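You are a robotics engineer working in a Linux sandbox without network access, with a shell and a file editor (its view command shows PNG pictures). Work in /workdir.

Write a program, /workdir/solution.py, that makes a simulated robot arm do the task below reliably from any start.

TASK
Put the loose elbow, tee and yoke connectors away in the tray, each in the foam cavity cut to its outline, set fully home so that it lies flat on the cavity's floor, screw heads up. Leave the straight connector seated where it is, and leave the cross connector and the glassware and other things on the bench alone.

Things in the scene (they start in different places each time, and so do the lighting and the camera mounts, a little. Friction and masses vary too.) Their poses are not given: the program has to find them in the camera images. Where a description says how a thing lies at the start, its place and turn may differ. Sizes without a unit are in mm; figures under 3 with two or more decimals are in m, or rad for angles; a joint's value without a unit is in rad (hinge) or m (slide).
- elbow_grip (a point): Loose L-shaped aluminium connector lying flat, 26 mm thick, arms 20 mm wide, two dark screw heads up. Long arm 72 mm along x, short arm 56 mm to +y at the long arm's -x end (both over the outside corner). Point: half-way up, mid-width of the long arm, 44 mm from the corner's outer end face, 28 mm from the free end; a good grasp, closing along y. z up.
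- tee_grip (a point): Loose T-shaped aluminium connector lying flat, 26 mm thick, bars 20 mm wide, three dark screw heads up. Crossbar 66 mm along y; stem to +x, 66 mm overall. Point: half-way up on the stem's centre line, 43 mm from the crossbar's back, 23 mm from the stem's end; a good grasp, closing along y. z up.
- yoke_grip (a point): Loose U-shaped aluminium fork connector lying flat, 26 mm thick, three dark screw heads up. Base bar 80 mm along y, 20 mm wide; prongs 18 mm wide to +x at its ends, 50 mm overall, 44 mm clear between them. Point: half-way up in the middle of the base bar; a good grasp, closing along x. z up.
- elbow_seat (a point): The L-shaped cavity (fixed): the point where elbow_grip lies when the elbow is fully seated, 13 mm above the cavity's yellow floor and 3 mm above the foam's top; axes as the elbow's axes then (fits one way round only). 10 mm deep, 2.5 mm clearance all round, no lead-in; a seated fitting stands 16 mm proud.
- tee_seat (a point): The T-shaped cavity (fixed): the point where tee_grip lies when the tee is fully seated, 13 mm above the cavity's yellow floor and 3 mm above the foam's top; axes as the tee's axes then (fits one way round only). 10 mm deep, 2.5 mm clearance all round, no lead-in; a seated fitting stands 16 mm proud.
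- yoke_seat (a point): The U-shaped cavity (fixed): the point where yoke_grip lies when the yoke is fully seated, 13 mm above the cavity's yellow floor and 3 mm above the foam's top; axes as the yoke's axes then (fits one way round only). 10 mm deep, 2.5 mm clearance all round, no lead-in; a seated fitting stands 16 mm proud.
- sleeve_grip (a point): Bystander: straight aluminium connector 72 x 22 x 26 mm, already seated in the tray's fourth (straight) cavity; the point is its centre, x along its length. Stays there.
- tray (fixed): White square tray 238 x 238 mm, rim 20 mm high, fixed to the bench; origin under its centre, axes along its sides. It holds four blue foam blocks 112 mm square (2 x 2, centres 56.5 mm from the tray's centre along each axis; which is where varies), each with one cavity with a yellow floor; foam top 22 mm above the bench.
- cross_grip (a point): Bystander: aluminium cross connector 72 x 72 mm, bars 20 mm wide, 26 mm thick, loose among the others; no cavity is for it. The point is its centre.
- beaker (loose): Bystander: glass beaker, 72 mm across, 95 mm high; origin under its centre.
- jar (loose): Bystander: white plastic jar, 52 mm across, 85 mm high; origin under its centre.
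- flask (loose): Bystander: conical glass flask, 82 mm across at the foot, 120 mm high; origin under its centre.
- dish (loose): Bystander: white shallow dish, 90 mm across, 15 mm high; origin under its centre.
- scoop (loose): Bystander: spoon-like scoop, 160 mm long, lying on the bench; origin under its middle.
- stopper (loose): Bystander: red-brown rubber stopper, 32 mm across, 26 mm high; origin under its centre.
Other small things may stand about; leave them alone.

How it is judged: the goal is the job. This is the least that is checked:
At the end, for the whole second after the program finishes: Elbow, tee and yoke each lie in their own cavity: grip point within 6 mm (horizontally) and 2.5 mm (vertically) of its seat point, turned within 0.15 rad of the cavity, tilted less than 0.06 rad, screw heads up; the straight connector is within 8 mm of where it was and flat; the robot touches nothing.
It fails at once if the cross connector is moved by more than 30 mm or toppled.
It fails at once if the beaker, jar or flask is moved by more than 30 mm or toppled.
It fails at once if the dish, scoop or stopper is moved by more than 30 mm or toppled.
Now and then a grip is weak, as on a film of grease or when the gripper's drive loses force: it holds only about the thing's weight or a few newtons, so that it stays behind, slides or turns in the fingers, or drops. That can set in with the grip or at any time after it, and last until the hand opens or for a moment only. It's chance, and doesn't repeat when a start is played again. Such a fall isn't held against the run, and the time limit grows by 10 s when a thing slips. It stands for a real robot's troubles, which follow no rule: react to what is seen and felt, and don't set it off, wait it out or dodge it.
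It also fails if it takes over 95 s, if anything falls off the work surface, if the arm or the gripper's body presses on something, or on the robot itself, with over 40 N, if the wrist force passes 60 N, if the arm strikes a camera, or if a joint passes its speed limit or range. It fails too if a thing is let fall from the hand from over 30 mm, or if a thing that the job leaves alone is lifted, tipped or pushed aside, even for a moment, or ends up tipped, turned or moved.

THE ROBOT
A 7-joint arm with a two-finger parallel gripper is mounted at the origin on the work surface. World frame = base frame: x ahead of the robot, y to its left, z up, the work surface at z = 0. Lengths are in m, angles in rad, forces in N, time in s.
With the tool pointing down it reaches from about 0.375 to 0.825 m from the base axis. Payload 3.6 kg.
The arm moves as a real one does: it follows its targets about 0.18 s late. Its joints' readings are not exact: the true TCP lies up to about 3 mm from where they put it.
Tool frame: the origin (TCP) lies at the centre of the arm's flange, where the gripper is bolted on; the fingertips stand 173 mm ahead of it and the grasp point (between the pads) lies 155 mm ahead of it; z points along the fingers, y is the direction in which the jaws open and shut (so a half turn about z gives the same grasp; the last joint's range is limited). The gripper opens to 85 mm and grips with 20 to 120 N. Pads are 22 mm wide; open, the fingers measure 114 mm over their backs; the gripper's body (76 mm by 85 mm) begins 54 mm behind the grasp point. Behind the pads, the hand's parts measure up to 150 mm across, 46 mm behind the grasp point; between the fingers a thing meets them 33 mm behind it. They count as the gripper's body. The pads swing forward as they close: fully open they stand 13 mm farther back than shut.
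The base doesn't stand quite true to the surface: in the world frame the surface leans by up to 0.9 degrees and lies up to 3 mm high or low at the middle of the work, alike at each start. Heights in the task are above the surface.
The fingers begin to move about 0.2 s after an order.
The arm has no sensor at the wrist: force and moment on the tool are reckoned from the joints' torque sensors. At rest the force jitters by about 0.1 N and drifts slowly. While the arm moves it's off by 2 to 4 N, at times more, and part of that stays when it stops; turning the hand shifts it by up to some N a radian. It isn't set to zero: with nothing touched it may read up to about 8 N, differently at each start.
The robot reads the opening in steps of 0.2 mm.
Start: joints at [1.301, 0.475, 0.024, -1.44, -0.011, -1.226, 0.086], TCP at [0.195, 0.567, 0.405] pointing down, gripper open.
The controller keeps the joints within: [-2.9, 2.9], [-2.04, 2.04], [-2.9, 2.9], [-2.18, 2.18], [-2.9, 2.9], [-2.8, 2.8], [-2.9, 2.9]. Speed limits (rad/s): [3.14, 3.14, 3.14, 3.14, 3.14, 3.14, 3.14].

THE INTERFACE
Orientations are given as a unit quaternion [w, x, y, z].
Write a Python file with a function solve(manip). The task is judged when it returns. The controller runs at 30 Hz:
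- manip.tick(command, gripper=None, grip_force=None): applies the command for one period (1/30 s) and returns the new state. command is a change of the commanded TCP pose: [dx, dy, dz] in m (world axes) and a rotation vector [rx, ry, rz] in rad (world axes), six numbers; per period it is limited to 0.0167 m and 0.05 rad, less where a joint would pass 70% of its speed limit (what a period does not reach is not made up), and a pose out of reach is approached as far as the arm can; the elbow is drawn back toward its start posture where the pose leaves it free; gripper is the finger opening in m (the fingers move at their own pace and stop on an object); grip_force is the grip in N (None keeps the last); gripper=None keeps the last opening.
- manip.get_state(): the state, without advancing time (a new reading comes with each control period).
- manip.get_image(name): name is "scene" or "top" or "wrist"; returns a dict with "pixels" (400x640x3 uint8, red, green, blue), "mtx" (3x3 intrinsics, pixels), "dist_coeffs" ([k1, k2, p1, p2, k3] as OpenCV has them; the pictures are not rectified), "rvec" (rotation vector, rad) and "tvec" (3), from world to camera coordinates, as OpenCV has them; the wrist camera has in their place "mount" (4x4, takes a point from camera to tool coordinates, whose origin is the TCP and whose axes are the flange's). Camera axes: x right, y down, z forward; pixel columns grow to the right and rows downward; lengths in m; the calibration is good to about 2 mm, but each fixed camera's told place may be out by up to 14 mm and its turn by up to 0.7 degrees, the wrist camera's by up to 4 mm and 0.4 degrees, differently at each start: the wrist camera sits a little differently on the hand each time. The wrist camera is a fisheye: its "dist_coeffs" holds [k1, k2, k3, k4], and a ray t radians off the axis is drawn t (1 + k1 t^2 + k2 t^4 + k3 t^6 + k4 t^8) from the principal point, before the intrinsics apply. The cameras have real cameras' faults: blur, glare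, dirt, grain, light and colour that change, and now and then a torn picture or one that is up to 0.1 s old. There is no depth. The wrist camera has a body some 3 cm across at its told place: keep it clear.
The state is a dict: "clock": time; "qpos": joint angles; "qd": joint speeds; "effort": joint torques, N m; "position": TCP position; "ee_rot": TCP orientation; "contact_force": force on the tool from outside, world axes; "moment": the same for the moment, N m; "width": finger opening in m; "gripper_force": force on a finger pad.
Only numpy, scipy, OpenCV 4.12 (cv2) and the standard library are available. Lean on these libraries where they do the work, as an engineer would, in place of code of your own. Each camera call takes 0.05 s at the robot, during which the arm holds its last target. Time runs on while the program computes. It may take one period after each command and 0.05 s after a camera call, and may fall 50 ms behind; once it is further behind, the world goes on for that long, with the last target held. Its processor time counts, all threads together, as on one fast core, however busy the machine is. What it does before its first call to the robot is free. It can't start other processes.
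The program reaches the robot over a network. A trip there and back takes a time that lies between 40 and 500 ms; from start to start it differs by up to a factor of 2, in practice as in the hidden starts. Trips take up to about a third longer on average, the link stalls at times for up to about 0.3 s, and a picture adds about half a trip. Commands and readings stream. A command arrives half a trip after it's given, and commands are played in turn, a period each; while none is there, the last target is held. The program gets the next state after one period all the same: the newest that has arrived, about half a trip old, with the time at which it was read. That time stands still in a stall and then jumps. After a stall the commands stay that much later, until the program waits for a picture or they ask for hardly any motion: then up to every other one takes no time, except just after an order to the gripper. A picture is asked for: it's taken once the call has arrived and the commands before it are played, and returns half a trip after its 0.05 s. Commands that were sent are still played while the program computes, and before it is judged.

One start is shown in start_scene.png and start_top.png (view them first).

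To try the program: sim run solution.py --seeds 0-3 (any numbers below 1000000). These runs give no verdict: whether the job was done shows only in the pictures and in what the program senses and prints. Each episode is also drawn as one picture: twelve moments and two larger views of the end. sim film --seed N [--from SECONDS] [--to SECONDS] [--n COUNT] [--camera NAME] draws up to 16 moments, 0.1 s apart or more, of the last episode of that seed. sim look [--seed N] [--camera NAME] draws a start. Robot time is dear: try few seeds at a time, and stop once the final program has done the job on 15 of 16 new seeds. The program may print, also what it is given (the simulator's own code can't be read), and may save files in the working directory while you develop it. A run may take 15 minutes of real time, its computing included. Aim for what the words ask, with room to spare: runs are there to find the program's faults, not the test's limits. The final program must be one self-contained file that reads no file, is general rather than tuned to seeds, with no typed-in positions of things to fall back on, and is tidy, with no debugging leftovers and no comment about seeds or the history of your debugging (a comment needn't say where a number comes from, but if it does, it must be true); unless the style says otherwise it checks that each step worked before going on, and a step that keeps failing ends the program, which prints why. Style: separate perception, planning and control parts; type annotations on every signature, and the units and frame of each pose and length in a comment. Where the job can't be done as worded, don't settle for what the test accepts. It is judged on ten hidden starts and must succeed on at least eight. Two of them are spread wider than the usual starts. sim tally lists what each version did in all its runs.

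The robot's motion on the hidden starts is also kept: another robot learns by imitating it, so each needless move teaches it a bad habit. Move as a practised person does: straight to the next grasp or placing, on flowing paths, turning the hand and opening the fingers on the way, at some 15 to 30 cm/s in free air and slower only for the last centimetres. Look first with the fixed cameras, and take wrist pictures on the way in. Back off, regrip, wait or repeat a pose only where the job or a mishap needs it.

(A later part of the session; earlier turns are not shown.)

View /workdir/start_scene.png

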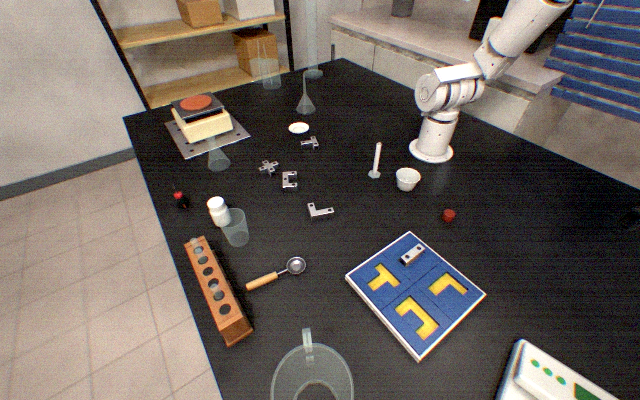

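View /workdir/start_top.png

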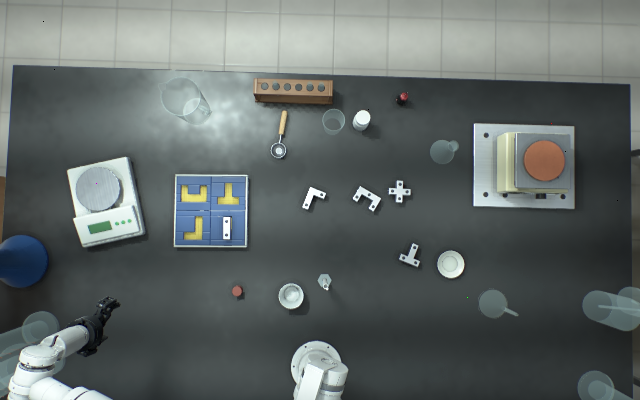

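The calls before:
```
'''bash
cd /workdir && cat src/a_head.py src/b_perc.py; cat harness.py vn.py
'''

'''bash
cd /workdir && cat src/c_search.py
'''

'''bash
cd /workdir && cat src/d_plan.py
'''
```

```text
"""Put the elbow, tee and yoke connectors into their foam cavities.

The fixed cameras give a rough layout. A wrist picture on the way down fixes each grasp;
a second one shows the held connector and the tray together, so that errors of the camera's
mount and of the arm cancel; a third, as the fingers open, checks that the connector is home.

Conventions: lengths in m, angles in rad, forces in N, times in s, unless a comment says mm.
A Pose is a 4x4 matrix that takes points from a thing's own frame to the world (= base)
frame, unless its comment names another frame. A connector's own frame is at its grip
point; the tray's is under its centre; z is up in both.
"""
from __future__ import annotations

import itertools
from collections import deque
from dataclasses import dataclass
from functools import cached_property
from typing import Any, Callable, Iterable, Sequence

import cv2
import numpy as np
from scipy.spatial.transform import Rotation

Array = np.ndarray
Pose = np.ndarray
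Solid = tuple[Pose, Array]  # a frame, and boxes (n, 2, 3) in it: lower and upper corners

cv2.setNumThreads(1)
MM = 1e-3


class StepFailed(Exception):
    """A step kept failing; the message says why."""


# ======================================================================================
# Geometry of the things and of the hand
# ======================================================================================

THICKNESS = 26 * MM  # of a connector
SCREW_RADIUS = 5 * MM
CLEARANCE = 2.5 * MM  # between a seated connector and its cavity's wall
FLOOR_Z, RIM_Z, FOAM_Z = 12 * MM, 20 * MM, 22 * MM  # heights in the tray frame
DEPTH = FOAM_Z - FLOOR_Z  # of a cavity
TRAY_HALF, RIM_INNER_HALF, BLOCK_CENTRE = 119 * MM, 113 * MM, 56.5 * MM  # from the tray's centre
TIP_AHEAD = 173 * MM  # fingertips, along the tool's z
PAD_HOLD = 6 * MM  # from the fingertips back to the middle of the pads' hold on a connector


def pose(position: Sequence[float], yaw: float = 0.0) -> Pose:
    """A level frame at `position` (m), turned by `yaw` (rad) about z, in its parent frame."""
    c, s = np.cos(yaw), np.sin(yaw)
    return np.array([[c, -s, 0, position[0]], [s, c, 0, position[1]], [0, 0, 1, position[2]], [0, 0, 0, 1]])


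def offsets(*axes: Sequence[float]) -> Array:
    """Poses (n, 4, 4) for every combination of x, y, z (m) and rx, ry, rz (rad) values."""
    grid = np.stack(np.meshgrid(*axes), -1).reshape(-1, 6).astype(float)
    poses = np.tile(np.eye(4), (len(grid), 1, 1))
    poses[:, :3, :3] = Rotation.from_rotvec(grid[:, 3:]).as_matrix()
    poses[:, :3, 3] = grid[:, :3]
    return poses


def span(half: float, step: float) -> Array:
    """Values `step` apart from -half to half."""
    return step * np.arange(-round(half / step), round(half / step) + 1)


def transform(frame: Pose, points: Array) -> Array:
    """Points (..., 3) in m, taken from `frame` to its parent."""
    return points @ frame[:3, :3].T + frame[:3, 3]


def yaw_of(frame: Pose) -> float:
    """Heading (rad) of a frame's x axis in its parent."""
    return float(np.arctan2(frame[1, 0], frame[0, 0]))


def tilt_of(frame: Pose) -> float:
    """Angle (rad) between a frame's z axis and its parent's."""
    return float(np.arccos(np.clip(frame[2, 2], -1, 1)))


def levelled(frame: Pose) -> Pose:
    """A frame with its tilt taken out."""
    return pose(frame[:3, 3], yaw_of(frame))


def wrap(angle: float) -> float:
    """An angle (rad) brought into [-pi, pi)."""
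    return (angle + np.pi) % (2 * np.pi) - np.pi


@dataclass(frozen=True, eq=False)
class Shape:
    """A connector seen from above, in its own frame."""

    name: str
    bars_mm: tuple[tuple[int, int, int, int], ...]  # rectangles x0, y0, x1, y1 that make it up
    outline_mm: tuple[tuple[int, int], ...]  # corners, anticlockwise
    screws_mm: tuple[tuple[float, float], ...]  # centres of the screw heads
    grasps: tuple[tuple[float, float, float], ...] = ()  # best first: x, y (mm), heading of the tool's x (rad)

    def outline(self, margin: float = 0.0) -> Array:
        """Corners (n, 2) in m, grown by `margin` (m) all round."""
        corners = np.array(self.outline_mm) * MM
        along = np.sign(np.roll(corners, -1, 0) - corners)
        outward = along[:, ::-1] * [1, -1]
        return corners + margin * (outward + np.roll(outward, 1, 0))

    @cached_property
    def corners(self) -> Array:
        """The outline's corners (n, 3) at mid-height, in m."""
        return np.pad(self.outline(), ((0, 0), (0, 1)))

    @cached_property
    def centre(self) -> Array:
        """Middle (3,) of the bounding box, in m."""
        return (self.corners.min(0) + self.corners.max(0)) / 2

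    @cached_property
    def boxes(self) -> Array:
        """The body as boxes (n, 2, 3), in m."""
        bars = np.array(self.bars_mm).reshape(-1, 2, 2) * MM
        return np.concatenate([bars, np.tile([[-THICKNESS / 2], [THICKNESS / 2]], (len(bars), 1, 1))], -1)


ELBOW = Shape("elbow", ((-44, -10, 28, 10), (-44, 10, -24, 46)),
              ((-44, -10), (28, -10), (28, 10), (-24, 10), (-24, 46), (-44, 46)),
              ((15, 0), (-34, 34)), ((0, 0, 0), (14, 0, 0), (-34, 32, np.pi / 2)))
TEE = Shape("tee", ((-43, -33, -23, 33), (-23, -10, 23, 10)),
            ((-43, -33), (-23, -33), (-23, -10), (23, -10), (23, 10), (-23, 10), (-23, 33), (-43, 33)),
            ((12, 0), (-33, 21), (-33, -21)), ((0, 0, 0), (-33, 29, np.pi / 2), (-33, -29, np.pi / 2)))
YOKE = Shape("yoke", ((-10, -40, 10, 40), (10, -40, 40, -22), (10, 22, 40, 40)),
             ((-10, -40), (40, -40), (40, -22), (10, -22), (10, 22), (40, 22), (40, 40), (-10, 40)),
             ((0, 0), (27, 31), (27, -31)), ((0, 0, np.pi / 2), (29, 31, 0), (29, -31, 0)))
CROSS = Shape("cross", ((-36, -10, 36, 10), (-10, -36, 10, 36)),
              ((-36, -10), (-10, -10), (-10, -36), (10, -36), (10, -10), (36, -10),
               (36, 10), (10, 10), (10, 36), (-10, 36), (-10, 10), (-36, 10)),
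              ((24, 0), (-24, 0), (0, 24), (0, -24)))
STRAIGHT = Shape("straight connector", ((-36, -11, 36, 11),),
                 ((-36, -11), (36, -11), (36, 11), (-36, 11)), ((22, 0), (-22, 0)))
LOOSE = (ELBOW, TEE, YOKE)


def heavy_side(shape: Shape, in_hand: Pose) -> float:
    """Which way along the tool's x (-1, 0 or 1) a connector held at `in_hand` (tool frame) overhangs."""
    overhang = transform(in_hand, shape.centre)[0]
    return float(np.sign(overhang)) if abs(overhang) > 4 * MM else 0.0


def hand_boxes(opening: float) -> Array:
    """Boxes (n, 2, 3) in the tool frame (m) that cover the hand at `opening` (m)."""
    inner = opening / 2
    one_side = np.array([[[-0.010, inner + 0.001, 0.115], [0.010, inner + 0.012, 0.170]],
                         [[-0.012, inner, 0.060], [0.012, inner + 0.045, 0.128]],
                         [[-0.012, 0.0, 0.0], [0.012, 0.060, 0.100]]])
    return np.concatenate([one_side, np.sort(one_side * [1, -1, 1], axis=1)])


# ======================================================================================
# Perception
# ======================================================================================

BRIGHT, YELLOW = 0, 1  # picture channels that edges are looked for in


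@dataclass
class View:
    """One picture and the camera that took it."""

    pixels: Array  # RGB
    intrinsics: Array  # px
    distortion: Array  # four terms for a fisheye, five otherwise
    camera: Pose
    tool: Pose | None = None  # wrist pictures only
    opening: float = 0.0  # m, between the fingers
    jaw_shift: float = 0.0  # m along the tool's y: where the fingers' middle shows, by the mount's error

    @property
    def eye(self) -> Array:
        """The camera's position (m, world)."""
        return self.camera[:3, 3]

    @property
    def hand(self) -> list[Solid]:
        """What the hand hides in this picture."""
        return [] if self.tool is None else [(self.tool @ pose([0, self.jaw_shift, 0]), hand_boxes(self.opening))]

    @cached_property
    def channels(self) -> tuple[Array, Array]:
        """Whiteness (low for blue and yellow), and yellowness against blue (which holds up in shadow)."""
        red, green, blue = cv2.split(cv2.GaussianBlur(self.pixels.astype(np.float32) / 255, (0, 0), 0.7))
        warm = (red + green) / 2
        return np.minimum(warm, blue), 0.5 * (warm - blue) / (warm + blue + 0.15)

    def project(self, points: Array) -> Array:
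        """Pixel coordinates (..., 2) of points (..., 3) in m, world."""
        local = cv2.transform(points.reshape(-1, 1, 3), np.linalg.inv(self.camera)[:3])[:, 0]
        local[:, 2] = np.maximum(local[:, 2], 1e-4)
        if self.tool is None:
            uv = cv2.projectPoints(local, np.zeros(3), np.zeros(3), self.intrinsics, self.distortion)[0]
        else:
            uv = cv2.fisheye.distortPoints((local[:, :2] / local[:, 2:])[None], self.intrinsics, self.distortion)
        return uv.reshape(*points.shape[:-1], 2).astype(np.float32)

    def sample(self, points: Array, channel: Array) -> Array:
        """Values (n, k) at points (n, k, 3) in m, world; row i is read from `channel[i]`."""
        uv = self.project(points)
        values = np.empty(uv.shape[:2], np.float32)
        for c in np.unique(channel):
            values[channel == c] = cv2.remap(self.channels[c], uv[channel == c], None, cv2.INTER_LINEAR,
                                             borderMode=cv2.BORDER_REPLICATE)
        return values

    def flatten(self, image: Array, grid: Pose, size: tuple[int, int]) -> Array:
        """`image` redrawn on a plane; `grid` takes (column, row, 0) of the result to the world."""
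        to_grid = np.linalg.inv((np.linalg.inv(self.camera) @ grid)[:3, [0, 1, 3]])
        make_map = cv2.initUndistortRectifyMap if self.tool is None else cv2.fisheye.initUndistortRectifyMap
        maps = make_map(self.intrinsics, self.distortion, to_grid, np.eye(3), size, cv2.CV_32FC1)
        return cv2.remap(image, *maps, cv2.INTER_LINEAR, borderMode=cv2.BORDER_REPLICATE)

    def sees(self, points: Array, solids: Iterable[Solid]) -> Array:
        """Which of the points (n, 3) in m, world, are in the picture and not behind `solids`."""
        uv = self.project(points)
        height, width = self.pixels.shape[:2]
        seen = (uv > 4).all(1) & (uv < [width - 5, height - 5]).all(1)
        if self.tool is not None:  # the rim of the fisheye's circle is dark and smeared
            seen &= np.linalg.norm(uv - self.intrinsics[:2, 2], axis=1) < 1.2 * self.intrinsics[0, 0]
        for frame, boxes in solids:
            to_local = np.linalg.inv(frame)
            eye = transform(to_local, self.eye)
            crossings = (boxes - eye) / (transform(to_local, points) - eye + 1e-12)[:, None, None]
            enter, leave = crossings.min(2).max(-1), crossings.max(2).min(-1)
            seen &= ~((enter < leave) & (enter < 1) & (leave > 0)).any(1)
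        return seen


# ---------------------------------------------------------------- fitting a model's edges

OUTLINE, SCREW, RIM_OUTER, RIM_INNER, CAVITY_LIP, CAVITY_FOOT = KINDS = range(6)
BLOOM_SIGMA = (0.5, 0.5, 0.2, 0.2, 0.2, 0.5)  # px, by kind


@dataclass
class Edges:
    """Samples along a thing's edges, in its own frame."""

    points: Array  # (n, 3) m
    normals: Array  # (n, 3) level, towards the side where the channel is lower
    kind: Array  # (n,) one of the kinds above; blur and glare displace edges of a kind alike

    def __getitem__(self, keep: Any) -> Edges:
        return Edges(self.points[keep], self.normals[keep], self.kind[keep])

    def __add__(self, other: Edges) -> Edges:
        return Edges(np.r_[self.points, other.points], np.r_[self.normals, other.normals], np.r_[self.kind, other.kind])

    def __len__(self) -> int:
        return len(self.points)

    @property
    def channel(self) -> Array:
        """The picture channel (n,) in which each sample is looked for."""
        return np.where(self.kind >= CAVITY_LIP, YELLOW, BRIGHT)

    def visible(self, view: View, frame: Pose, solids: Sequence[Solid]) -> Edges:
        """The samples that show in `view` with the thing at `frame`."""
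        facing = ((transform(np.linalg.inv(frame), view.eye) - self.points) * self.normals).sum(1) > 0
        # A cavity's yellow ends at the near lip and the far wall's foot; the rim's outer wall merges with its top.
        seen = ~np.where(facing, np.isin(self.kind, (CAVITY_FOOT, RIM_OUTER)), self.kind == CAVITY_LIP)
        for side in (-1.5 * MM, 1.5 * MM):
            seen &= view.sees(transform(frame, self.points + side * self.normals), solids)
        return self[seen]


def make_edges(points: Array, normals: Array, z: float, kind: int) -> Edges:
    """Edges from level points and normals (n, 2) at height z; m, in the thing's frame."""
    n = len(points)
    return Edges(np.c_[points, np.full(n, z)], np.c_[normals, np.zeros(n)], np.full(n, kind))


def along_polygon(corners: Array, step: float) -> tuple[Array, Array]:
    """Points about `step` (m) apart on a polygon (m), clear of its corners, and normals to their right."""
    points, normals = [], []
    for start, end in zip(corners, np.roll(corners, -1, 0)):
        length = np.linalg.norm(end - start)
        direction = (end - start) / length
        for distance in np.linspace(2.5 * MM, length - 2.5 * MM, int(length / step)):
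            points.append(start + distance * direction)
            normals.append([direction[1], -direction[0]])
    return np.array(points), np.array(normals)


def connector_edges(shape: Shape) -> Edges:
    """The outline of a connector's top face and of its screw heads."""
    edges = make_edges(*along_polygon(shape.outline(), 2 * MM), THICKNESS / 2, OUTLINE)
    turn = np.linspace(0, 2 * np.pi, 14, endpoint=False)
    ring = np.c_[np.cos(turn), np.sin(turn)]
    for screw in np.array(shape.screws_mm) * MM:
        edges += make_edges(screw + SCREW_RADIUS * ring, -ring, THICKNESS / 2 + 0.5 * MM, SCREW)
    return edges


def tray_edges(empty_seats: dict[Shape, Pose]) -> Edges:
    """Both sides of the tray's rim and the yellow floors at `empty_seats` (tray frame)."""
    square = np.array([[-1, -1], [1, -1], [1, 1], [-1, 1]])
    edges = make_edges(*along_polygon(square * (TRAY_HALF - 0.5 * MM), 6 * MM), RIM_Z, RIM_OUTER)  # rounded off
    edges += make_edges(*along_polygon(square[::-1] * RIM_INNER_HALF, 6 * MM), RIM_Z, RIM_INNER)
    for shape, seat in empty_seats.items():
        outline = along_polygon(shape.outline(CLEARANCE) @ seat[:2, :2].T + seat[:2, 3], 3 * MM)
        edges += make_edges(*outline, FOAM_Z, CAVITY_LIP)
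        edges += make_edges(*outline, FLOOR_Z + 2.5 * MM, CAVITY_FOOT)  # yellow bleeds up the dark wall
    return edges


EDGES = {shape: connector_edges(shape) for shape in LOOSE}


@dataclass
class Fit:
    """Where a thing was found."""

    frame: Pose
    support: float  # share of the visible edge samples that were found where the fit puts them


def best_guess(view: View, edges: Edges, guesses: Array) -> Pose:
    """The one of `guesses` (k, 4, 4, world) under which the edges have the most contrast."""
    edges = edges[::max(1, len(edges) // 70)]
    sides = []
    for side in (-1.5 * MM, 1.5 * MM):
        points = np.c_[edges.points + side * edges.normals, np.ones(len(edges))]
        world = cv2.gemm(points, guesses[:, :3].reshape(-1, 4), 1, None, 0, flags=cv2.GEMM_2_T)
        sides.append(view.sample(world.reshape(len(edges), -1, 3), edges.channel))
    return guesses[np.tanh((sides[0] - sides[1]) / 0.12).sum(0).argmax()]


def find_steps(view: View, edges: Edges, frame: Pose, reach: float) -> tuple[Array, Array]:
    """For each sample, how far (m) along its normal the picture steps down, and whether it clearly does."""
    shifts = np.linspace(-reach, reach, 21)
    spacing = shifts[1] - shifts[0]
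    profiles = view.sample(transform(frame, edges.points[:, None] + shifts[:, None] * edges.normals[:, None]),
                           edges.channel)
    drops = profiles[:, :-4] - profiles[:, 4:]
    peak = (drops * np.exp(-0.5 * (shifts[2:-2] / reach) ** 2)).argmax(1)
    inner = np.clip(peak, 1, drops.shape[1] - 2)
    before, at, after = (drops[np.arange(len(edges)), inner + k] for k in (-1, 0, 1))
    between = np.clip(0.5 * (before - after) / np.minimum(before - 2 * at + after, -1e-6), -1, 1)
    return shifts[inner + 2] + between * spacing, (peak == inner) & (at > 0.015)


def washed_out(view: View, edges: Edges, frame: Pose) -> Array:
    """Which samples lie in glare, white on both sides."""
    sides = edges.points[:, None] + [[-2 * MM], [2 * MM]] * edges.normals[:, None]
    return view.sample(transform(frame, sides), np.full(len(edges), BRIGHT)).min(1) > 0.88


def fit_edges(view: View, model: Edges, expected: Pose, sigma: Sequence[float],
              search: Array | None = None, solids: Sequence[Solid] = ()) -> Fit:
    """Fit a thing's pose to its edges in the picture.

    `expected` (world) and `sigma` (x, y, z in m and rx, ry, rz in rad, along the thing's own
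    axes) are the prior; `search` holds offsets from `expected` to try first; `solids` hide edges.
    """
    solids = [*solids, *view.hand]
    frame = expected
    edges = model.visible(view, frame, solids)
    if search is not None and len(edges) >= 12:
        frame = best_guess(view, edges, expected @ search)
        edges = model.visible(view, frame, solids)
    if len(edges) < 12:
        return Fit(expected, 0.0)

    pixel = np.linalg.norm(transform(frame, edges.points) - view.eye, axis=1) / view.intrinsics[0, 0]  # m per px
    noise = 0.7  # px, allowing for neighbouring samples erring alike
    stiffness = np.diag(1 / np.r_[sigma, BLOOM_SIGMA] ** 2)
    bloom = np.zeros(len(KINDS))  # px: how far each kind of edge seems pushed out
    tangents = np.cross([0, 0, 1], edges.normals)
    for reach, tolerance in ((6.0, 2.5), (4.5, 1.5), (3.5, 1.0), (3.5, 0.8)):  # px
        shift, found = find_steps(view, edges, frame, reach * float(np.median(pixel)))
        # Each step found puts its sample on a plane through the camera.
        to_eye = transform(np.linalg.inv(frame), view.eye) - edges.points
        planes = np.cross(tangents, to_eye - shift[:, None] * edges.normals)
        planes /= np.linalg.norm(planes, axis=1, keepdims=True)
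        wanted = (planes * to_eye).sum(1) / pixel
        by_pose = np.c_[planes, np.cross(edges.points, planes)] / pixel[:, None]
        jacobian = np.c_[by_pose, np.eye(len(KINDS))[edges.kind]]
        so_far = np.linalg.inv(expected) @ frame
        prior = -np.r_[so_far[:3, 3], Rotation.from_matrix(so_far[:3, :3]).as_rotvec(), np.zeros(len(KINDS))]
        step = np.r_[np.zeros(6), bloom]
        for _ in range(5):
            weights = found / (1 + ((wanted - jacobian @ step) / tolerance) ** 2) ** 2 / noise ** 2
            information = jacobian.T @ (weights[:, None] * jacobian) + stiffness
            step = np.linalg.solve(information, jacobian.T @ (weights * wanted) + stiffness @ prior)
        frame, bloom = frame @ offsets(*step[:6, None])[0], step[6:]
    agrees = found & (np.abs(wanted - jacobian @ step) < 1.0)
    excused = ~agrees & washed_out(view, edges, frame)
    support = agrees.sum() / max(len(edges) - excused.sum(), 0.6 * len(edges))
    return Fit(frame, float(support))



import pickle as _p, os as _o
_LOG={'ticks':[],'notes':[],'images':[]}
_B=[None];_R=[None]
def _note(tag,view,shape,fit,ref):
    b=_B[0];d=np.linalg.inv(ref)@fit.frame
    print(f"   {_R[0].states[-1]['clock']:5.1f} {tag:6s}{shape.name:6s} d {np.round(d[:3,3]*1000,1)} r {np.round(Rotation.from_matrix(d[:3,:3]).as_rotvec()*1000)} sup {fit.support:.2f}")
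    _LOG['notes'].append(dict(tag=tag,view=(view.pixels,view.intrinsics,view.distortion,view.camera,view.tool,view.opening,view.jaw_shift),shape=shape.name,frame=fit.frame,ref=ref,tray=b.tray,seats={s.name:f for s,f in b.seats.items()},loose=[s.name for s in b.to_do],lying={s.name:f for s,f in b.lying.items()},tick=len(_LOG['ticks'])))
def _wrap(name,after):
    f=globals()[name]
    def g(*a):
        r=f(*a);after(r,*a);return r
    globals()[name]=g
_S=[None]
_wrap('survey',lambda r,*a:_B.__setitem__(0,r))
_wrap('next_job',lambda r,*a:(_S.__setitem__(0,r[0]),print('  job',r[0].name,[i for i,g in enumerate(grips(r[0])) if np.allclose(g,r[1])])))
_wrap('locate_lying',lambda r,v,s,g:_note('lying',v,s,r,g))
_wrap('locate_held',lambda r,v,s,g,m:_note('held',v,s,r,v.tool@g))
_wrap('locate_tray',lambda r,v,b,s:_note('tray',v,_S[0],r,b.tray))
_wrap('locate_level',lambda r,v,s,e:_note('seated',v,s,r,_B[0].seat(s)))
_wrap('locate_stray',lambda r,v,b,s,n,h:_note('stray',v,s,Fit(r if r is not None else pose(n),r is not None),b.seat(s) if r is not None and over_tray(b.tray,r) else pose(n)))
def _ph(r,robot,home):
    H=np.array([t[2]['position']+Rotation.from_quat(t[2]['ee_rot'],scalar_first=True).apply([0,0,TIP_AHEAD])-home[:3] for t in _LOG['ticks'][-100:]])*1000
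    i=np.argmin(abs(H[:,2]-10.3));print(f'         touch {r*1000:.1f} mouth err {H[i,:2].round(1)} end {H[-1,:2].round(1)} q7 {robot.states[-1]["qpos"][6]:.2f}')
    _LOG.setdefault('press',[]).append((len(_LOG['ticks']),home,r))
_wrap('press_home',_ph)
_init=Robot.__init__
def _i(s,m): _init(s,m);_R[0]=s
Robot.__init__=_i
class _M:
    def __init__(s,m): s.m=m
    def get_state(s): return s.m.get_state()
    def tick(s,c,gripper=None,grip_force=None):
        r=s.m.tick(c,gripper=gripper,grip_force=grip_force);_LOG['ticks'].append((np.array(c),gripper,r))
        T=_LOG['ticks']
        if len(T)>2 and T[-2][2]['gripper_force']>18>=r['gripper_force'] and [t[1] for t in T if t[1] is not None][-1]==0: print(f'   {r["clock"]:5.1f} GRIP DIP')
        return r
    def get_image(s,n):
        a=s.m.get_state();i=s.m.get_image(n);_LOG['images'].append((n,i,a,s.m.get_state(),len(_LOG['ticks'])));return i
_solve=solve
def solve(manip):
    np.set_printoptions(suppress=True,linewidth=200)
    try: _solve(_M(manip))
    finally:
        k=f"data/run_{int(1e6*abs(_LOG['images'][0][1]['tvec'][0]))}_{len(_o.listdir('data'))}.pkl";print(k)
        _p.dump(_LOG,open(k,'wb'))
from dev import *
import sys,glob
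S=load(*sorted(glob.glob('src/[a-d]_*.py')))
SH={s.name:s for s in (*S.LOOSE,S.CROSS)}
def notes(f):
    L=pickle.load(open(f,'rb'))
    for n in L['notes']:
        n['v']=S.View(*n['view']);n['sh']=SH[n['shape']]
        if 'lying' in n: n['b']=S.Bench(n['tray'],{SH[k]:f for k,f in n['seats'].items()},{SH[k]:f for k,f in n['lying'].items()},np.empty((0,2)),True)
    return L
if __name__=='__main__':
  O=[]
  for a in sys.argv[1:]:
    f,sel=a.split(':');L=notes(glob.glob(f'data/run_*_{f}.pkl')[0]);N=L['notes']
    for i in map(int,sel.split(',')):
      n=N[i];v=n['v'];I=big(v);draw(S,I,v,S.EDGES[n['sh']],n['frame']);O.append(I);cv2.putText(I,f"{f}:{i} "+n['tag'],(260,90),0,.8,(0,255,0),2)
      if i+1<len(N) and N[i+1]['tag']=='tray':
        m=N[i+1];draw(S,I,v,S.tray_edges({SH[k]:m['seats'][k] for k in m['loose']}),m['frame'],[(n['frame'],n['sh'].boxes),*m['b'].solids(n['sh'])],col=(255,0,255))
  O=[o[60:660,240:1040] for o in O]
  while len(O)%2:O.append(O[0]*0)
  cv2.imwrite('pics/m.png',np.vstack([np.hstack(O[i:i+2]) for i in range(0,len(O),2)]))
```

```text
# ---------------------------------------------------------------- searching a wide area

FOAM = Shape("foam", (), ((-112, -112), (112, -112), (112, 112), (-112, 112)), ())
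WORK_AREA = ((0.56, 0.0), (0.36, 0.64))  # m, world: centre and half sizes of a box round the arm's reach


@dataclass
class Match:
    """A place where a picture looks like a shape."""

    frame: Pose  # on the plane that was searched
    score: float  # normalised correlation


def plane_grid(centre: Sequence[float], half: Sequence[float], z: float, cell: float) -> tuple[Pose, tuple[int, int]]:
    """A level grid (m, world) with square cells, as `View.flatten` takes it, and its size in cells."""
    grid = pose([centre[0] - half[0], centre[1] - half[1], z]) @ np.diag([cell, cell, 1, 1])
    return grid, (int(2 * half[0] / cell) + 1, int(2 * half[1] / cell) + 1)


def stencil(shape: Shape, yaw: float, cell: float, grow: float) -> tuple[Array, Array, Array]:
    """A shape grown by `grow` (m) and turned by `yaw` (rad), drawn on cells of size `cell` (m).

    Returns the drawing, a mask with a border round it, and the cell at which the shape's origin lies.
    """
    fine = 4
    turn = pose([0, 0, 0], yaw)[:2, :2].T
    border = shape.outline(grow + 2.5 * cell) @ turn / cell
    origin = -np.floor(border.min(0))
    size = (np.ceil(border.max(0)) + origin + 1).astype(int)

    def on_canvas(points: Array) -> Array:
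        return np.round((points @ turn / cell + origin + 0.5) * fine - 0.5).astype(np.int32)

    body, mask = np.zeros((2, size[1] * fine, size[0] * fine), np.float32)
    cv2.fillPoly(body, [on_canvas(shape.outline(grow))], 1)
    cv2.fillPoly(mask, [on_canvas(shape.outline(grow + 2.5 * cell))], 1)
    for screw in shape.screws_mm if grow == 0 else ():
        cv2.circle(body, on_canvas(np.array(screw) * MM).tolist(), round(fine * SCREW_RADIUS / cell), 0.3, -1)
    body, mask = (cv2.resize(a, size.tolist(), interpolation=cv2.INTER_AREA) for a in (body, mask))
    return cv2.GaussianBlur(body, (0, 0), 0.6), (mask > 0.5).astype(np.uint8), origin


def match_shape(view: View, image: Array, shape: Shape, grid: tuple[Pose, tuple[int, int]], yaws: Array,
                count: int = 1, grow: float = 0.0) -> list[Match]:
    """The `count` best separate places on `grid` where `image` shows the shape, bright, at one of `yaws` (rad)."""
    flat = view.flatten(image, *grid)
    cell = grid[0][0, 0]
    scores = np.full((len(yaws), *flat.shape), -1, np.float32)
    for layer, yaw in zip(scores, yaws):
        body, mask, origin = stencil(shape, yaw, cell, grow)
        score = cv2.matchTemplate(flat, body, cv2.TM_CCOEFF_NORMED, mask=mask)
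        column, row = origin.astype(int)
        layer[row:row + score.shape[0], column:column + score.shape[1]] = np.nan_to_num(score, posinf=0, neginf=0)
    best = scores.max(0)
    matches = []
    for _ in range(count):
        _, score, _, (column, row) = cv2.minMaxLoc(best)
        position = transform(grid[0], np.array([column, row, 0]))
        matches.append(Match(pose(position, yaws[scores[:, row, column].argmax()]), score))
        cv2.circle(best, (column, row), round(0.025 / cell), -1, -1)
    return matches


def find_connector(view: View, shape: Shape, centre: Sequence[float], half: Sequence[float],
                   z: float) -> list[Match]:
    """Likely grip-point frames, best first, of a connector whose grip point is at height z in a box (m, world)."""
    image = view.channels[BRIGHT]
    top = z + THICKNESS / 2
    yaws = np.radians(np.arange(0, 90 if shape is CROSS else 360, 15))
    matches = []
    for rough in match_shape(view, image, shape, plane_grid(centre, half, top, 6 * MM), yaws, 6):
        middle = transform(rough.frame, shape.centre)
        fine, = match_shape(view, image, shape, plane_grid(middle, (0.07, 0.07), top, 2.5 * MM),
                            yaw_of(rough.frame) + span(0.14, 0.07))
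        fine.frame[2, 3] = z
        matches.append(fine)
    return sorted(matches, key=lambda match: -match.score)


def find_connectors(view: View, tray: Pose) -> dict[Shape, Match]:
    """The loose connectors and the cross on the bench, each in a place of its own."""
    shapes = (*LOOSE, CROSS)
    candidates = []
    for shape in shapes:
        found = [m for m in find_connector(view, shape, *WORK_AREA, THICKNESS / 2) if not over_tray(tray, m.frame)]
        candidates.append(found + [Match(pose([0, 0, 0]), 0.0)])

    def merit(choice: Sequence[Match]) -> float:
        middles = [transform(m.frame, s.centre) for s, m in zip(shapes, choice) if m.score > 0]
        clash = any(np.linalg.norm(a - b) < 0.045 for a, b in itertools.combinations(middles, 2))
        return -np.inf if clash else sum(m.score for m in choice)

    return dict(zip(shapes, max(itertools.product(*(c[:3] + c[-1:] for c in candidates)), key=merit)))


def over_tray(tray: Pose, frame: Pose) -> bool:
    """Whether the origin of `frame` lies over the tray."""
    return bool(np.abs((np.linalg.inv(tray) @ frame)[:2, 3]).max() < TRAY_HALF)


def find_tray(view: View) -> tuple[Pose, dict[Shape, Pose], float]:
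    """The tray's pose, each connector's seat in the tray frame, and the worst cavity's match score."""
    yellow = view.channels[YELLOW]
    grid = plane_grid(*WORK_AREA, FOAM_Z, 8 * MM)
    blueness = np.clip(np.median(view.flatten(yellow, *grid)) - yellow, 0, 0.08)
    foam = cv2.morphologyEx(blueness, cv2.MORPH_CLOSE, cv2.getStructuringElement(cv2.MORPH_ELLIPSE, (17, 17)))
    tray = match_shape(view, foam, FOAM, grid, np.radians(np.arange(-45, 45, 5)))[0].frame @ pose([0, 0, -FOAM_Z])
    blocks = [np.array([x, y, FLOOR_Z + THICKNESS / 2]) for x in (-BLOCK_CENTRE, BLOCK_CENTRE)
              for y in (-BLOCK_CENTRE, BLOCK_CENTRE)]
    matches = {(shape, i): match_shape(view, yellow, shape,
                                       plane_grid(transform(tray, block), (0.08, 0.08), FOAM_Z - 5 * MM, 3 * MM),
                                       yaw_of(tray) + np.arange(4) * np.pi / 2, grow=CLEARANCE)[0]
               for shape in LOOSE for i, block in enumerate(blocks)}
    order = max(itertools.permutations(range(4), 3), key=lambda p: sum(matches[k].score for k in zip(LOOSE, p)))
    seats = {shape: pose(blocks[i], yaw_of(matches[shape, i].frame) - yaw_of(tray)) @ pose(-shape.centre)
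             for shape, i in zip(LOOSE, order)}
    search = offsets(span(0.009, 0.003), span(0.009, 0.003), [0], [0], [0], span(0.06, 0.03))
    tray = fit_edges(view, tray_edges(seats), tray, (0.01, 0.01, 1e-4, 1e-4, 1e-4, 0.1), search).frame
    return tray, seats, min(matches[k].score for k in zip(LOOSE, order))


def find_clutter(view: View, tray: Pose, connectors: dict[Shape, Pose]) -> Array:
    """Points (n, 2) in m, world, on the outlines of all else that stands on the bench, seen from above."""
    cell = 5 * MM
    grid, size = plane_grid(*WORK_AREA, 0.03, cell)
    flat = cv2.convertScaleAbs(view.flatten(view.channels[BRIGHT], grid, size), alpha=255)
    flat = cv2.GaussianBlur(flat, (0, 0), 0.8)
    lighter = flat.astype(int) - cv2.medianBlur(flat, 31)  # than the bench round it, which shadows are not
    slope = cv2.magnitude(cv2.Sobel(flat, cv2.CV_32F, 1, 0), cv2.Sobel(flat, cv2.CV_32F, 0, 1))
    busy = ((lighter > 7) & (slope > max(25, 3 * np.median(slope)))).astype(np.uint8)
    for shape, frame in [(FOAM, tray), *connectors.items()]:
        corners = shape.outline(0.025 if shape is FOAM else 0.018)
        cells = transform(np.linalg.inv(grid) @ frame, np.c_[corners, np.zeros(len(corners))])
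        cv2.fillPoly(busy, [np.round(cells[:, :2]).astype(np.int32)], 0)
    _, labels, stats, _ = cv2.connectedComponentsWithStats(busy)
    rows, columns = np.nonzero((busy > 0) & (stats[labels, cv2.CC_STAT_AREA] >= 15))
    return transform(grid, np.c_[columns, rows, np.zeros(len(rows))])[:, :2]


# ---------------------------------------------------------------- what is known of the bench

GOOD_MATCH, FAIR_MATCH = 0.72, 0.56  # correlation
GOOD_SUPPORT, FAIR_SUPPORT = 0.7, 0.58  # for a thing in full view, and for one partly behind the hand


@dataclass
class Bench:
    """The present belief about where things are."""

    tray: Pose
    seats: dict[Shape, Pose]  # tray frame
    lying: dict[Shape, Pose]  # the connectors that are not in a cavity, the cross among them
    clutter: Array  # (n, 2) m, world
    registered: bool = False  # whether the survey has been lined up with the wrist camera

    @property
    def to_do(self) -> list[Shape]:
        """The connectors still to be put away."""
        return [shape for shape in LOOSE if shape in self.lying]

    def seat(self, shape: Shape) -> Pose:
        """Where a connector's grip point belongs."""
        return self.tray @ self.seats[shape]

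    def connectors(self, but: Shape) -> dict[Shape, Pose]:
        """Where all the other connectors are, seated or not."""
        spare_block = -sum(transform(seat, shape.centre) for shape, seat in self.seats.items())[:2]
        straight = pose([*spare_block, FLOOR_Z + THICKNESS / 2], yaw_of(self.seats[ELBOW]))
        frames = {STRAIGHT: self.tray @ straight, **{shape: self.seat(shape) for shape in LOOSE}, **self.lying}
        return {shape: frame for shape, frame in frames.items() if shape is not but}

    def solids(self, but: Shape) -> list[Solid]:
        """The bodies of all the other connectors."""
        return [(frame, shape.boxes) for shape, frame in self.connectors(but).items()]

    def sighted(self, shape: Shape, frame: Pose) -> None:
        """Record where the wrist camera sees a connector; the first time, shift the whole survey to agree."""
        if not self.registered:
            shift = pose(frame[:3, 3] - self.lying[shape][:3, 3])
            self.lying = {other: shift @ place for other, place in self.lying.items()}
            self.tray, self.clutter, self.registered = shift @ self.tray, self.clutter + shift[:2, 3], True
        self.lying[shape] = frame


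def survey(views: Iterable[View]) -> Bench:
    """Find the tray and the connectors; the first view is from above, the rest are taken only if needed."""
    bench, overview = None, None
    for view in views:
        overview = overview or view
        tray, seats, score = find_tray(view)
        if score > FAIR_MATCH:
            bench = bench or Bench(tray, seats, {}, np.empty((0, 2)))
        elif bench:
            tray = bench.tray
        else:
            continue
        align = pose(bench.tray[:3, 3] - tray[:3, 3])
        for shape, match in find_connectors(view, tray).items():
            if match.score > GOOD_MATCH:
                bench.lying.setdefault(shape, align @ match.frame)
        if len(bench.to_do) == len(LOOSE):
            bench.clutter = find_clutter(overview, bench.tray, bench.lying)
            return bench
    missing = ", ".join(shape.name for shape in LOOSE if shape not in bench.lying) if bench else "tray"
    raise StepFailed(f"the fixed cameras do not show the {missing}")


def locate_lying(view: View, shape: Shape, guess: Pose) -> Fit:
    """A connector that lies as at `guess`, but up to some 3 cm from there."""
    search = offsets(span(0.036, 0.003), span(0.036, 0.003), [0], [0], [0], span(0.08, 0.08))
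    expected, tilt = (levelled(guess), 0.015) if tilt_of(guess) < 0.08 else (guess, 0.1)
    return fit_edges(view, EDGES[shape], expected, (0.03, 0.03, 0.008, tilt, tilt, 0.2), search)


def locate_level(view: View, shape: Shape, expected: Pose) -> Fit:
    """A connector within a few mm of `expected`, whose height and tilt are known."""
    search = offsets(span(0.006, 0.002), span(0.006, 0.002), [0], [0], [0], [0])
    return fit_edges(view, EDGES[shape], expected, (0.004, 0.004, 0.001, 0.008, 0.008, 0.02), search)


def locate_held(view: View, shape: Shape, in_hand: Pose, may_have_slipped: bool) -> Fit:
    """The connector between the fingers, expected at `in_hand` (tool frame); the result is in the world frame.

    The pads fix its roll and yaw. A slip lets it slide and its heavy end swing down; little of that shows
    between the fingers, so it is only looked for when there is a reason to.
    """
    pads = pose([0, 0, TIP_AHEAD - PAD_HOLD])
    nudges = offsets(span(0.004, 0.002), span(0.006, 0.002), [0], [0], [0], [0])
    to_own_axes = np.abs(in_hand[:3, :3]).round()

    def fit(swing: float, looseness: float) -> Fit:
        """Fit from a swing (rad) about the pads, with the slide and swing `looseness` times less sure."""
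        start = pads @ offsets([0], [0], [0], [0], [swing], [0])[0] @ np.linalg.inv(pads) @ in_hand
        sigma = np.array([[0.002, 0.004, 0.001 * looseness], [0.008, 0.025 * looseness, 0.02]]) @ to_own_axes
        return fit_edges(view, EDGES[shape], view.tool @ start, sigma.ravel(), np.linalg.inv(start) @ nudges @ start)

    view.jaw_shift = float((np.linalg.inv(view.tool) @ fit(0, 1).frame)[1, 3] - in_hand[1, 3])
    fits = [fit(0, 1)]
    if may_have_slipped or fits[0].support < GOOD_SUPPORT:
        fits += [fit(swing, 2) for swing in np.unique(-heavy_side(shape, in_hand) * np.array([0.08, 0.16, 0.24]))]
    return max(fits, key=lambda f: f.support)


def locate_tray(view: View, bench: Bench, solids: Sequence[Solid]) -> Fit:
    """The tray, partly hidden by `solids`."""
    model = tray_edges({shape: bench.seats[shape] for shape in bench.to_do})
    search = offsets(span(0.021, 0.003), span(0.021, 0.003), span(0.006, 0.006), [0], [0], span(0.025, 0.025))
    return fit_edges(view, model, bench.tray, (0.02, 0.02, 0.008, 0.01, 0.01, 0.05), search, solids)


def locate_stray(view: View, bench: Bench, shape: Shape, near: Array, reach: float) -> Pose | None:
    """A connector that lies screw heads up, flat or not, within `reach` (m) of `near` (m, world), if it shows."""
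    others = [transform(frame, other.centre) for other, frame in bench.connectors(shape).items()]
    nudges, tilts = span(0.006, 0.003), span(0.3, 0.15)
    search = offsets(nudges, nudges, span(0.006, 0.006), tilts, tilts, [0])
    matches = [match for height in (0.0, FLOOR_Z + 5 * MM)
               for match in find_connector(view, shape, near, (reach, reach), bench.tray[2, 3] + height + THICKNESS / 2)
               if np.linalg.norm((others - transform(match.frame, shape.centre))[:, :2], axis=1).min() > 0.02]
    fits = []
    for match in [*sorted(matches, key=lambda match: -match.score)[:3], Match(bench.seat(shape), FAIR_MATCH)]:
        tipped = fit_edges(view, EDGES[shape], match.frame, (0.02, 0.02, 0.015, 0.2, 0.2, 0.2), search)
        fit = fit_edges(view, EDGES[shape], levelled(tipped.frame), (0.02, 0.02, 0.015, 0.015, 0.015, 0.2))
        if tilt_of(tipped.frame) > 0.14 or tipped.support > fit.support + 0.06:
            fit = tipped
        if fit.support > GOOD_SUPPORT and match.score >= FAIR_MATCH and screws_show(view, shape, fit.frame):
            fits.append((fit.support + match.score, fit.frame))
    return max(fits, key=lambda pair: pair[0])[1] if fits else None


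def screws_show(view: View, shape: Shape, frame: Pose) -> bool:
    """Whether the screw heads are seen where they should be on a connector at `frame`."""
    edges = EDGES[shape].visible(view, frame, view.hand)
    screws = edges[(edges.kind == SCREW) & ~washed_out(view, edges, frame)] if len(edges) else edges
    if not len(screws):
        return False
    outside, inside = view.sample(transform(frame, screws.points[:, None] + [[-2.5 * MM], [2.5 * MM]]
                                            * screws.normals[:, None]), screws.channel).T
    return bool(np.mean(inside < 0.9 * outside) > 0.6)


def is_seated(shape: Shape, frame: Pose, seat: Pose) -> bool:
    """Whether a connector seen whole at `frame` is beyond doubt down in the cavity at `seat`."""
    astray = transform(np.linalg.inv(seat) @ frame, shape.corners) - shape.corners
    return bool(np.abs(astray[:, :2]).max() < CLEARANCE + 0.3 * MM and astray[:, 2].max() < DEPTH / 2)
```

```text
# ======================================================================================
# Planning
# ======================================================================================
# A "hand" is a 6-vector in the world frame: x, y, z of the point between the fingertips (m),
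# the heading of the tool's x axis (rad, not wrapped), and the tool's lean from straight
# down as a rotation vector about x and y (rad). A path is one hand per control period.

PERIOD = 1 / 30
TRAVEL_SPEED, LIFT_SPEED = 0.30, 0.20  # m/s at most
TURN_SPEED = 1.35  # rad/s at most
WRIST_RANGE = 2.9  # rad: heading of the tool either side of the direction from the base
REACH = (0.39, 0.81)  # m from the base axis, with a margin
OPENING = 0.044  # m between the fingers, round a 20 mm bar
GRASP_DEPTH = 0.001  # m, fingertips below a connector's mid-height
CARRY_Z = 0.088  # m, fingertips: a held connector passes well over those that are seated
LOOK_ABOVE_GRASP, LOOK_BEHIND_GRASP = 0.060, 0.025  # m: from there the fingers hide little of the connector
LOOK_ABOVE_SEAT = 0.040  # m: even a connector that has swung down in the fingers clears the foam
CLUTTER_Z = 0.15  # m, fingertips: lower than this, glassware is in the way
DOWN = np.diag([1.0, -1.0, -1.0, 1.0])  # turns a z-up frame into a tool frame that points down


def tool_pose(hand: Array) -> Pose:
    """The TCP frame of a hand."""
    frame = pose(hand[:3], hand[3]) @ DOWN
    frame[:3, :3] = Rotation.from_rotvec([*hand[4:], 0]).as_matrix() @ frame[:3, :3]
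    return frame @ pose([0, 0, -TIP_AHEAD])


def hand_of(tool: Pose, near_heading: float) -> Array:
    """The hand of a TCP frame, with its heading within a half turn of `near_heading` (rad)."""
    lean = Rotation.align_vectors(tool[:3, 2], [0, 0, -1])[0]
    heading = yaw_of(lean.inv().as_matrix() @ tool[:3, :3])
    return np.r_[transform(tool, np.array([0, 0, TIP_AHEAD])), near_heading + wrap(heading - near_heading),
                 lean.as_rotvec()[:2]]


def raised(hand: Array, height: float) -> Array:
    """The same hand, `height` (m) higher."""
    return hand + [0, 0, height, 0, 0, 0]


def drawn_back(hand: Array, height: float, behind: float) -> Array:
    """The same hand, `height` (m) higher and moved by `behind` (m) against the tool's x."""
    return hand + [-behind * np.cos(hand[3]), -behind * np.sin(hand[3]), height, 0, 0, 0]


def grips(shape: Shape) -> list[Pose]:
    """The connector's frame in the tool frame for each way of holding it, best first, two per grasp."""
    return [pose([0, 0, TIP_AHEAD]) @ DOWN @ np.linalg.inv(pose([x * MM, y * MM, -GRASP_DEPTH], heading + flip))
            for x, y, heading in shape.grasps for flip in (0, np.pi)]


def bearing(position: Array) -> float:
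    """Direction (rad) from the base to a position (m, world)."""
    return float(np.arctan2(position[1], position[0]))


def hand_for(frame: Pose, in_hand: Pose, near_heading: float | None = None) -> Array:
    """The hand that has a connector at `frame` when it holds it at `in_hand` (tool frame).

    A lean too small to matter is left out. The heading is the one the last joint allows,
    unless `near_heading` (rad) is given.
    """
    hand = hand_of(frame @ np.linalg.inv(in_hand), bearing(frame[:3, 3]) if near_heading is None else near_heading)
    if np.linalg.norm(hand[4:]) < 0.08:
        hand[4:] = 0
    return hand


def ease(share: Array, ramp: float = 0.5) -> Array:
    """Progress 0..1 against the share of time gone; speed swells and fades over `ramp` of the time each."""
    def swell(u: Array) -> Array:
        u = np.clip(u, 0, None)
        rising = np.minimum(u, ramp)
        return (rising - ramp / np.pi * np.sin(np.pi * rising / ramp)) / 2 + u - rising

    share = np.clip(share, 0, 1)
    return (swell(share) - swell(share - 1 + ramp)) / (1 - ramp)


def timing(least: float) -> tuple[float, float]:
    """Duration (s) and ramp share of a smooth move that would take `least` (s) at full speed."""
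    ramp_time = min(0.55, 0.15 + 0.6 * np.sqrt(least))
    duration = max(least + ramp_time, 2 * ramp_time)
    return duration, ramp_time / duration


def travel_time(start: Array, goal: Array) -> float:
    """Time (s) that the level part of a move between two hands takes at full speed."""
    return max(np.linalg.norm((goal - start)[:2]) / TRAVEL_SPEED, np.linalg.norm((goal - start)[3:]) / TURN_SPEED)


def clock(duration: float) -> Array:
    """The ends (s) of the control periods that cover `duration` (s), as a column."""
    return PERIOD * np.arange(1, np.ceil(duration / PERIOD) + 1)[:, None]


def arch(start: Array, goal: Array, top: float, bow: float) -> Array:
    """One flowing path: up to height `top` (m), across with a sideways `bow` (m), and straight down at the end."""
    top = max(top, start[2], goal[2])
    rise, fall = top - start[2], top - goal[2]
    up, across, down = (timing(t) for t in (rise / LIFT_SPEED, travel_time(start, goal), fall / LIFT_SPEED))
    times = clock(up[0])[:, 0]
    set_off = PERIOD * np.sum(rise * (1 - ease(times / up[0], up[1])) > 0.04)
    end = max(set_off + across[0] + 0.25, up[0] + down[0] if rise > 0.005 else down[0])
    t = clock(end)
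    progress = ease((t - set_off) / across[0], across[1])
    path = start + (goal - start) * progress
    chord = (goal - start)[:2]
    path[:, :2] += 4 * progress * (1 - progress) * bow * chord[::-1] * [-1, 1] / (np.linalg.norm(chord) + 1e-9)
    path[:, 2:3] = start[2] + rise * ease(t / up[0], up[1]) - fall * ease((t - end) / down[0] + 1, down[1])
    return path


def route(start: Array, goal: Array, clutter: Array, height: float = CARRY_Z) -> Array:
    """The most direct arch of `height` (m) that stays in reach and keeps off the clutter, or else one over it."""
    def room(hands: Array) -> Array:
        gaps = np.linalg.norm(hands[:, None, :2] - clutter, axis=2).min(1, initial=np.inf)
        return np.where(hands[:, 2] < CLUTTER_Z, gaps, np.inf)

    ends = np.array([start, goal])
    room_needed = min(0.075, room(ends).min() - 0.008)
    radius_needed = min(REACH[0], np.linalg.norm(ends[:, :2], axis=1).min() - 0.002)
    for top in (height, CLUTTER_Z + 0.025):
        for bow in (0.0, 0.025, -0.025, 0.05, -0.05, 0.08, -0.08):
            path = arch(start, goal, top, bow)
            probes = path[::3]
            if np.linalg.norm(probes[:, :2], axis=1).min() >= radius_needed and room(probes).min() >= room_needed:
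                return path
    return arch(start, goal, CLUTTER_Z + 0.025, 0.0)


def swoop(start: Array, goal: Array, duration: float, level_share: float) -> Array:
    """A short path of `duration` (s) whose level part is over after `level_share` of the time."""
    t = clock(duration) / duration
    path = start + (goal - start) * ease(t / level_share)
    path[:, 2:3] = start[2] + (goal[2] - start[2]) * ease(t)
    return path


def within_wrist_range(hand: Array) -> Array:
    """The hand with its heading limited to what the last joint reaches."""
    limited = hand.copy()
    limited[3] = np.clip(hand[3], bearing(hand) - WRIST_RANGE, bearing(hand) + WRIST_RANGE)
    return limited


def lookout(hand: Array, height: float, behind: float) -> Array:
    """A hand in reach, about `height` (m) over this one and `behind` (m) it, which brings the camera over the spot."""
    look = drawn_back(hand, height, behind)
    radius = np.linalg.norm(look[:2])
    look[:2] *= np.clip(radius, *REACH) / radius
    return within_wrist_range(look)


def finger_room(hand: Array, bench: Bench, shape: Shape) -> float:
    """The gap (m) between the open fingers of a hand at `shape` and whatever else reaches up to them."""
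    tops = [(frame @ pose([0, 0, THICKNESS / 2]), other.outline()) for other, frame in bench.connectors(shape).items()]
    tops.append((bench.tray @ pose([0, 0, FOAM_Z - 5 * MM]), FOAM.outline(TRAY_HALF - RIM_INNER_HALF)))
    points = [bench.clutter]
    for frame, corners in tops:
        if frame[2, 3] > hand[2]:
            points.append(along_polygon(corners, 4 * MM)[0] @ frame[:2, :2].T + frame[:2, 3])
    local = np.abs((np.vstack(points) - hand[:2]) @ pose([0, 0, 0], hand[3])[:2, :2])
    return float((local - [0.011, OPENING / 2 + 0.008]).max(1).min(initial=np.inf))


def next_job(hand: Array, bench: Bench, shapes: Sequence[Shape]) -> tuple[Shape, Pose]:
    """Which of `shapes` to fetch next, and its frame in the tool frame: the start of the quickest tour."""
    options = {}
    for shape in shapes:
        jobs = []
        for rank, in_hand in enumerate(grips(shape)):
            pick, place = hand_for(bench.lying[shape], in_hand), hand_for(bench.seat(shape), in_hand)
            strain = [abs(h - within_wrist_range(h))[3] for h in (pick, place)]
            squeeze = max(0.0, 0.006 - finger_room(pick, bench, shape))
            cost = travel_time(pick, place) + 6 * (rank > 1) + 20 * strain[0] + 200 * strain[1] + 1500 * squeeze  # s
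            jobs.append((cost, pick, place, shape, in_hand))
        options[shape] = sorted(jobs, key=lambda job: job[0])[:2]

    def duration(tour: Sequence[tuple]) -> float:
        starts = [hand, *(place for _, _, place, _, _ in tour)]
        return sum(travel_time(start, pick) + cost for start, (cost, pick, *_) in zip(starts, tour))

    tours = (tour for order in itertools.permutations(shapes) for tour in itertools.product(*map(options.get, order)))
    return min(tours, key=duration)[0][3:]


def laying_arc(rest: Array, in_hand: Pose, shape: Shape, slide: float) -> Array:
    """A path that lays flat a connector that has swung down between the pads and slid by `slide` (m).

    It circles the spot where the heavy end's lower edge belongs when the hand is at `rest` and holds the
    connector at `in_hand` (tool frame), and it starts right above that spot.
    """
    side = heavy_side(shape, in_hand)
    heavy_end = (side * transform(in_hand, shape.corners)[:, 0]).max()  # m from the pads
    pivot_height = THICKNESS / 2 + PAD_HOLD
    radius = np.hypot(heavy_end, pivot_height) + slide
    angles = abs(side) * np.arccos(min(1.0, pivot_height / radius)) * ease(clock(2.2)[:, 0] / 2.2, 0.3)
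    return np.array([drawn_back(rest, radius * np.cos(a) - pivot_height, side * (radius * np.sin(a) - heavy_end))
                     for a in angles])
```

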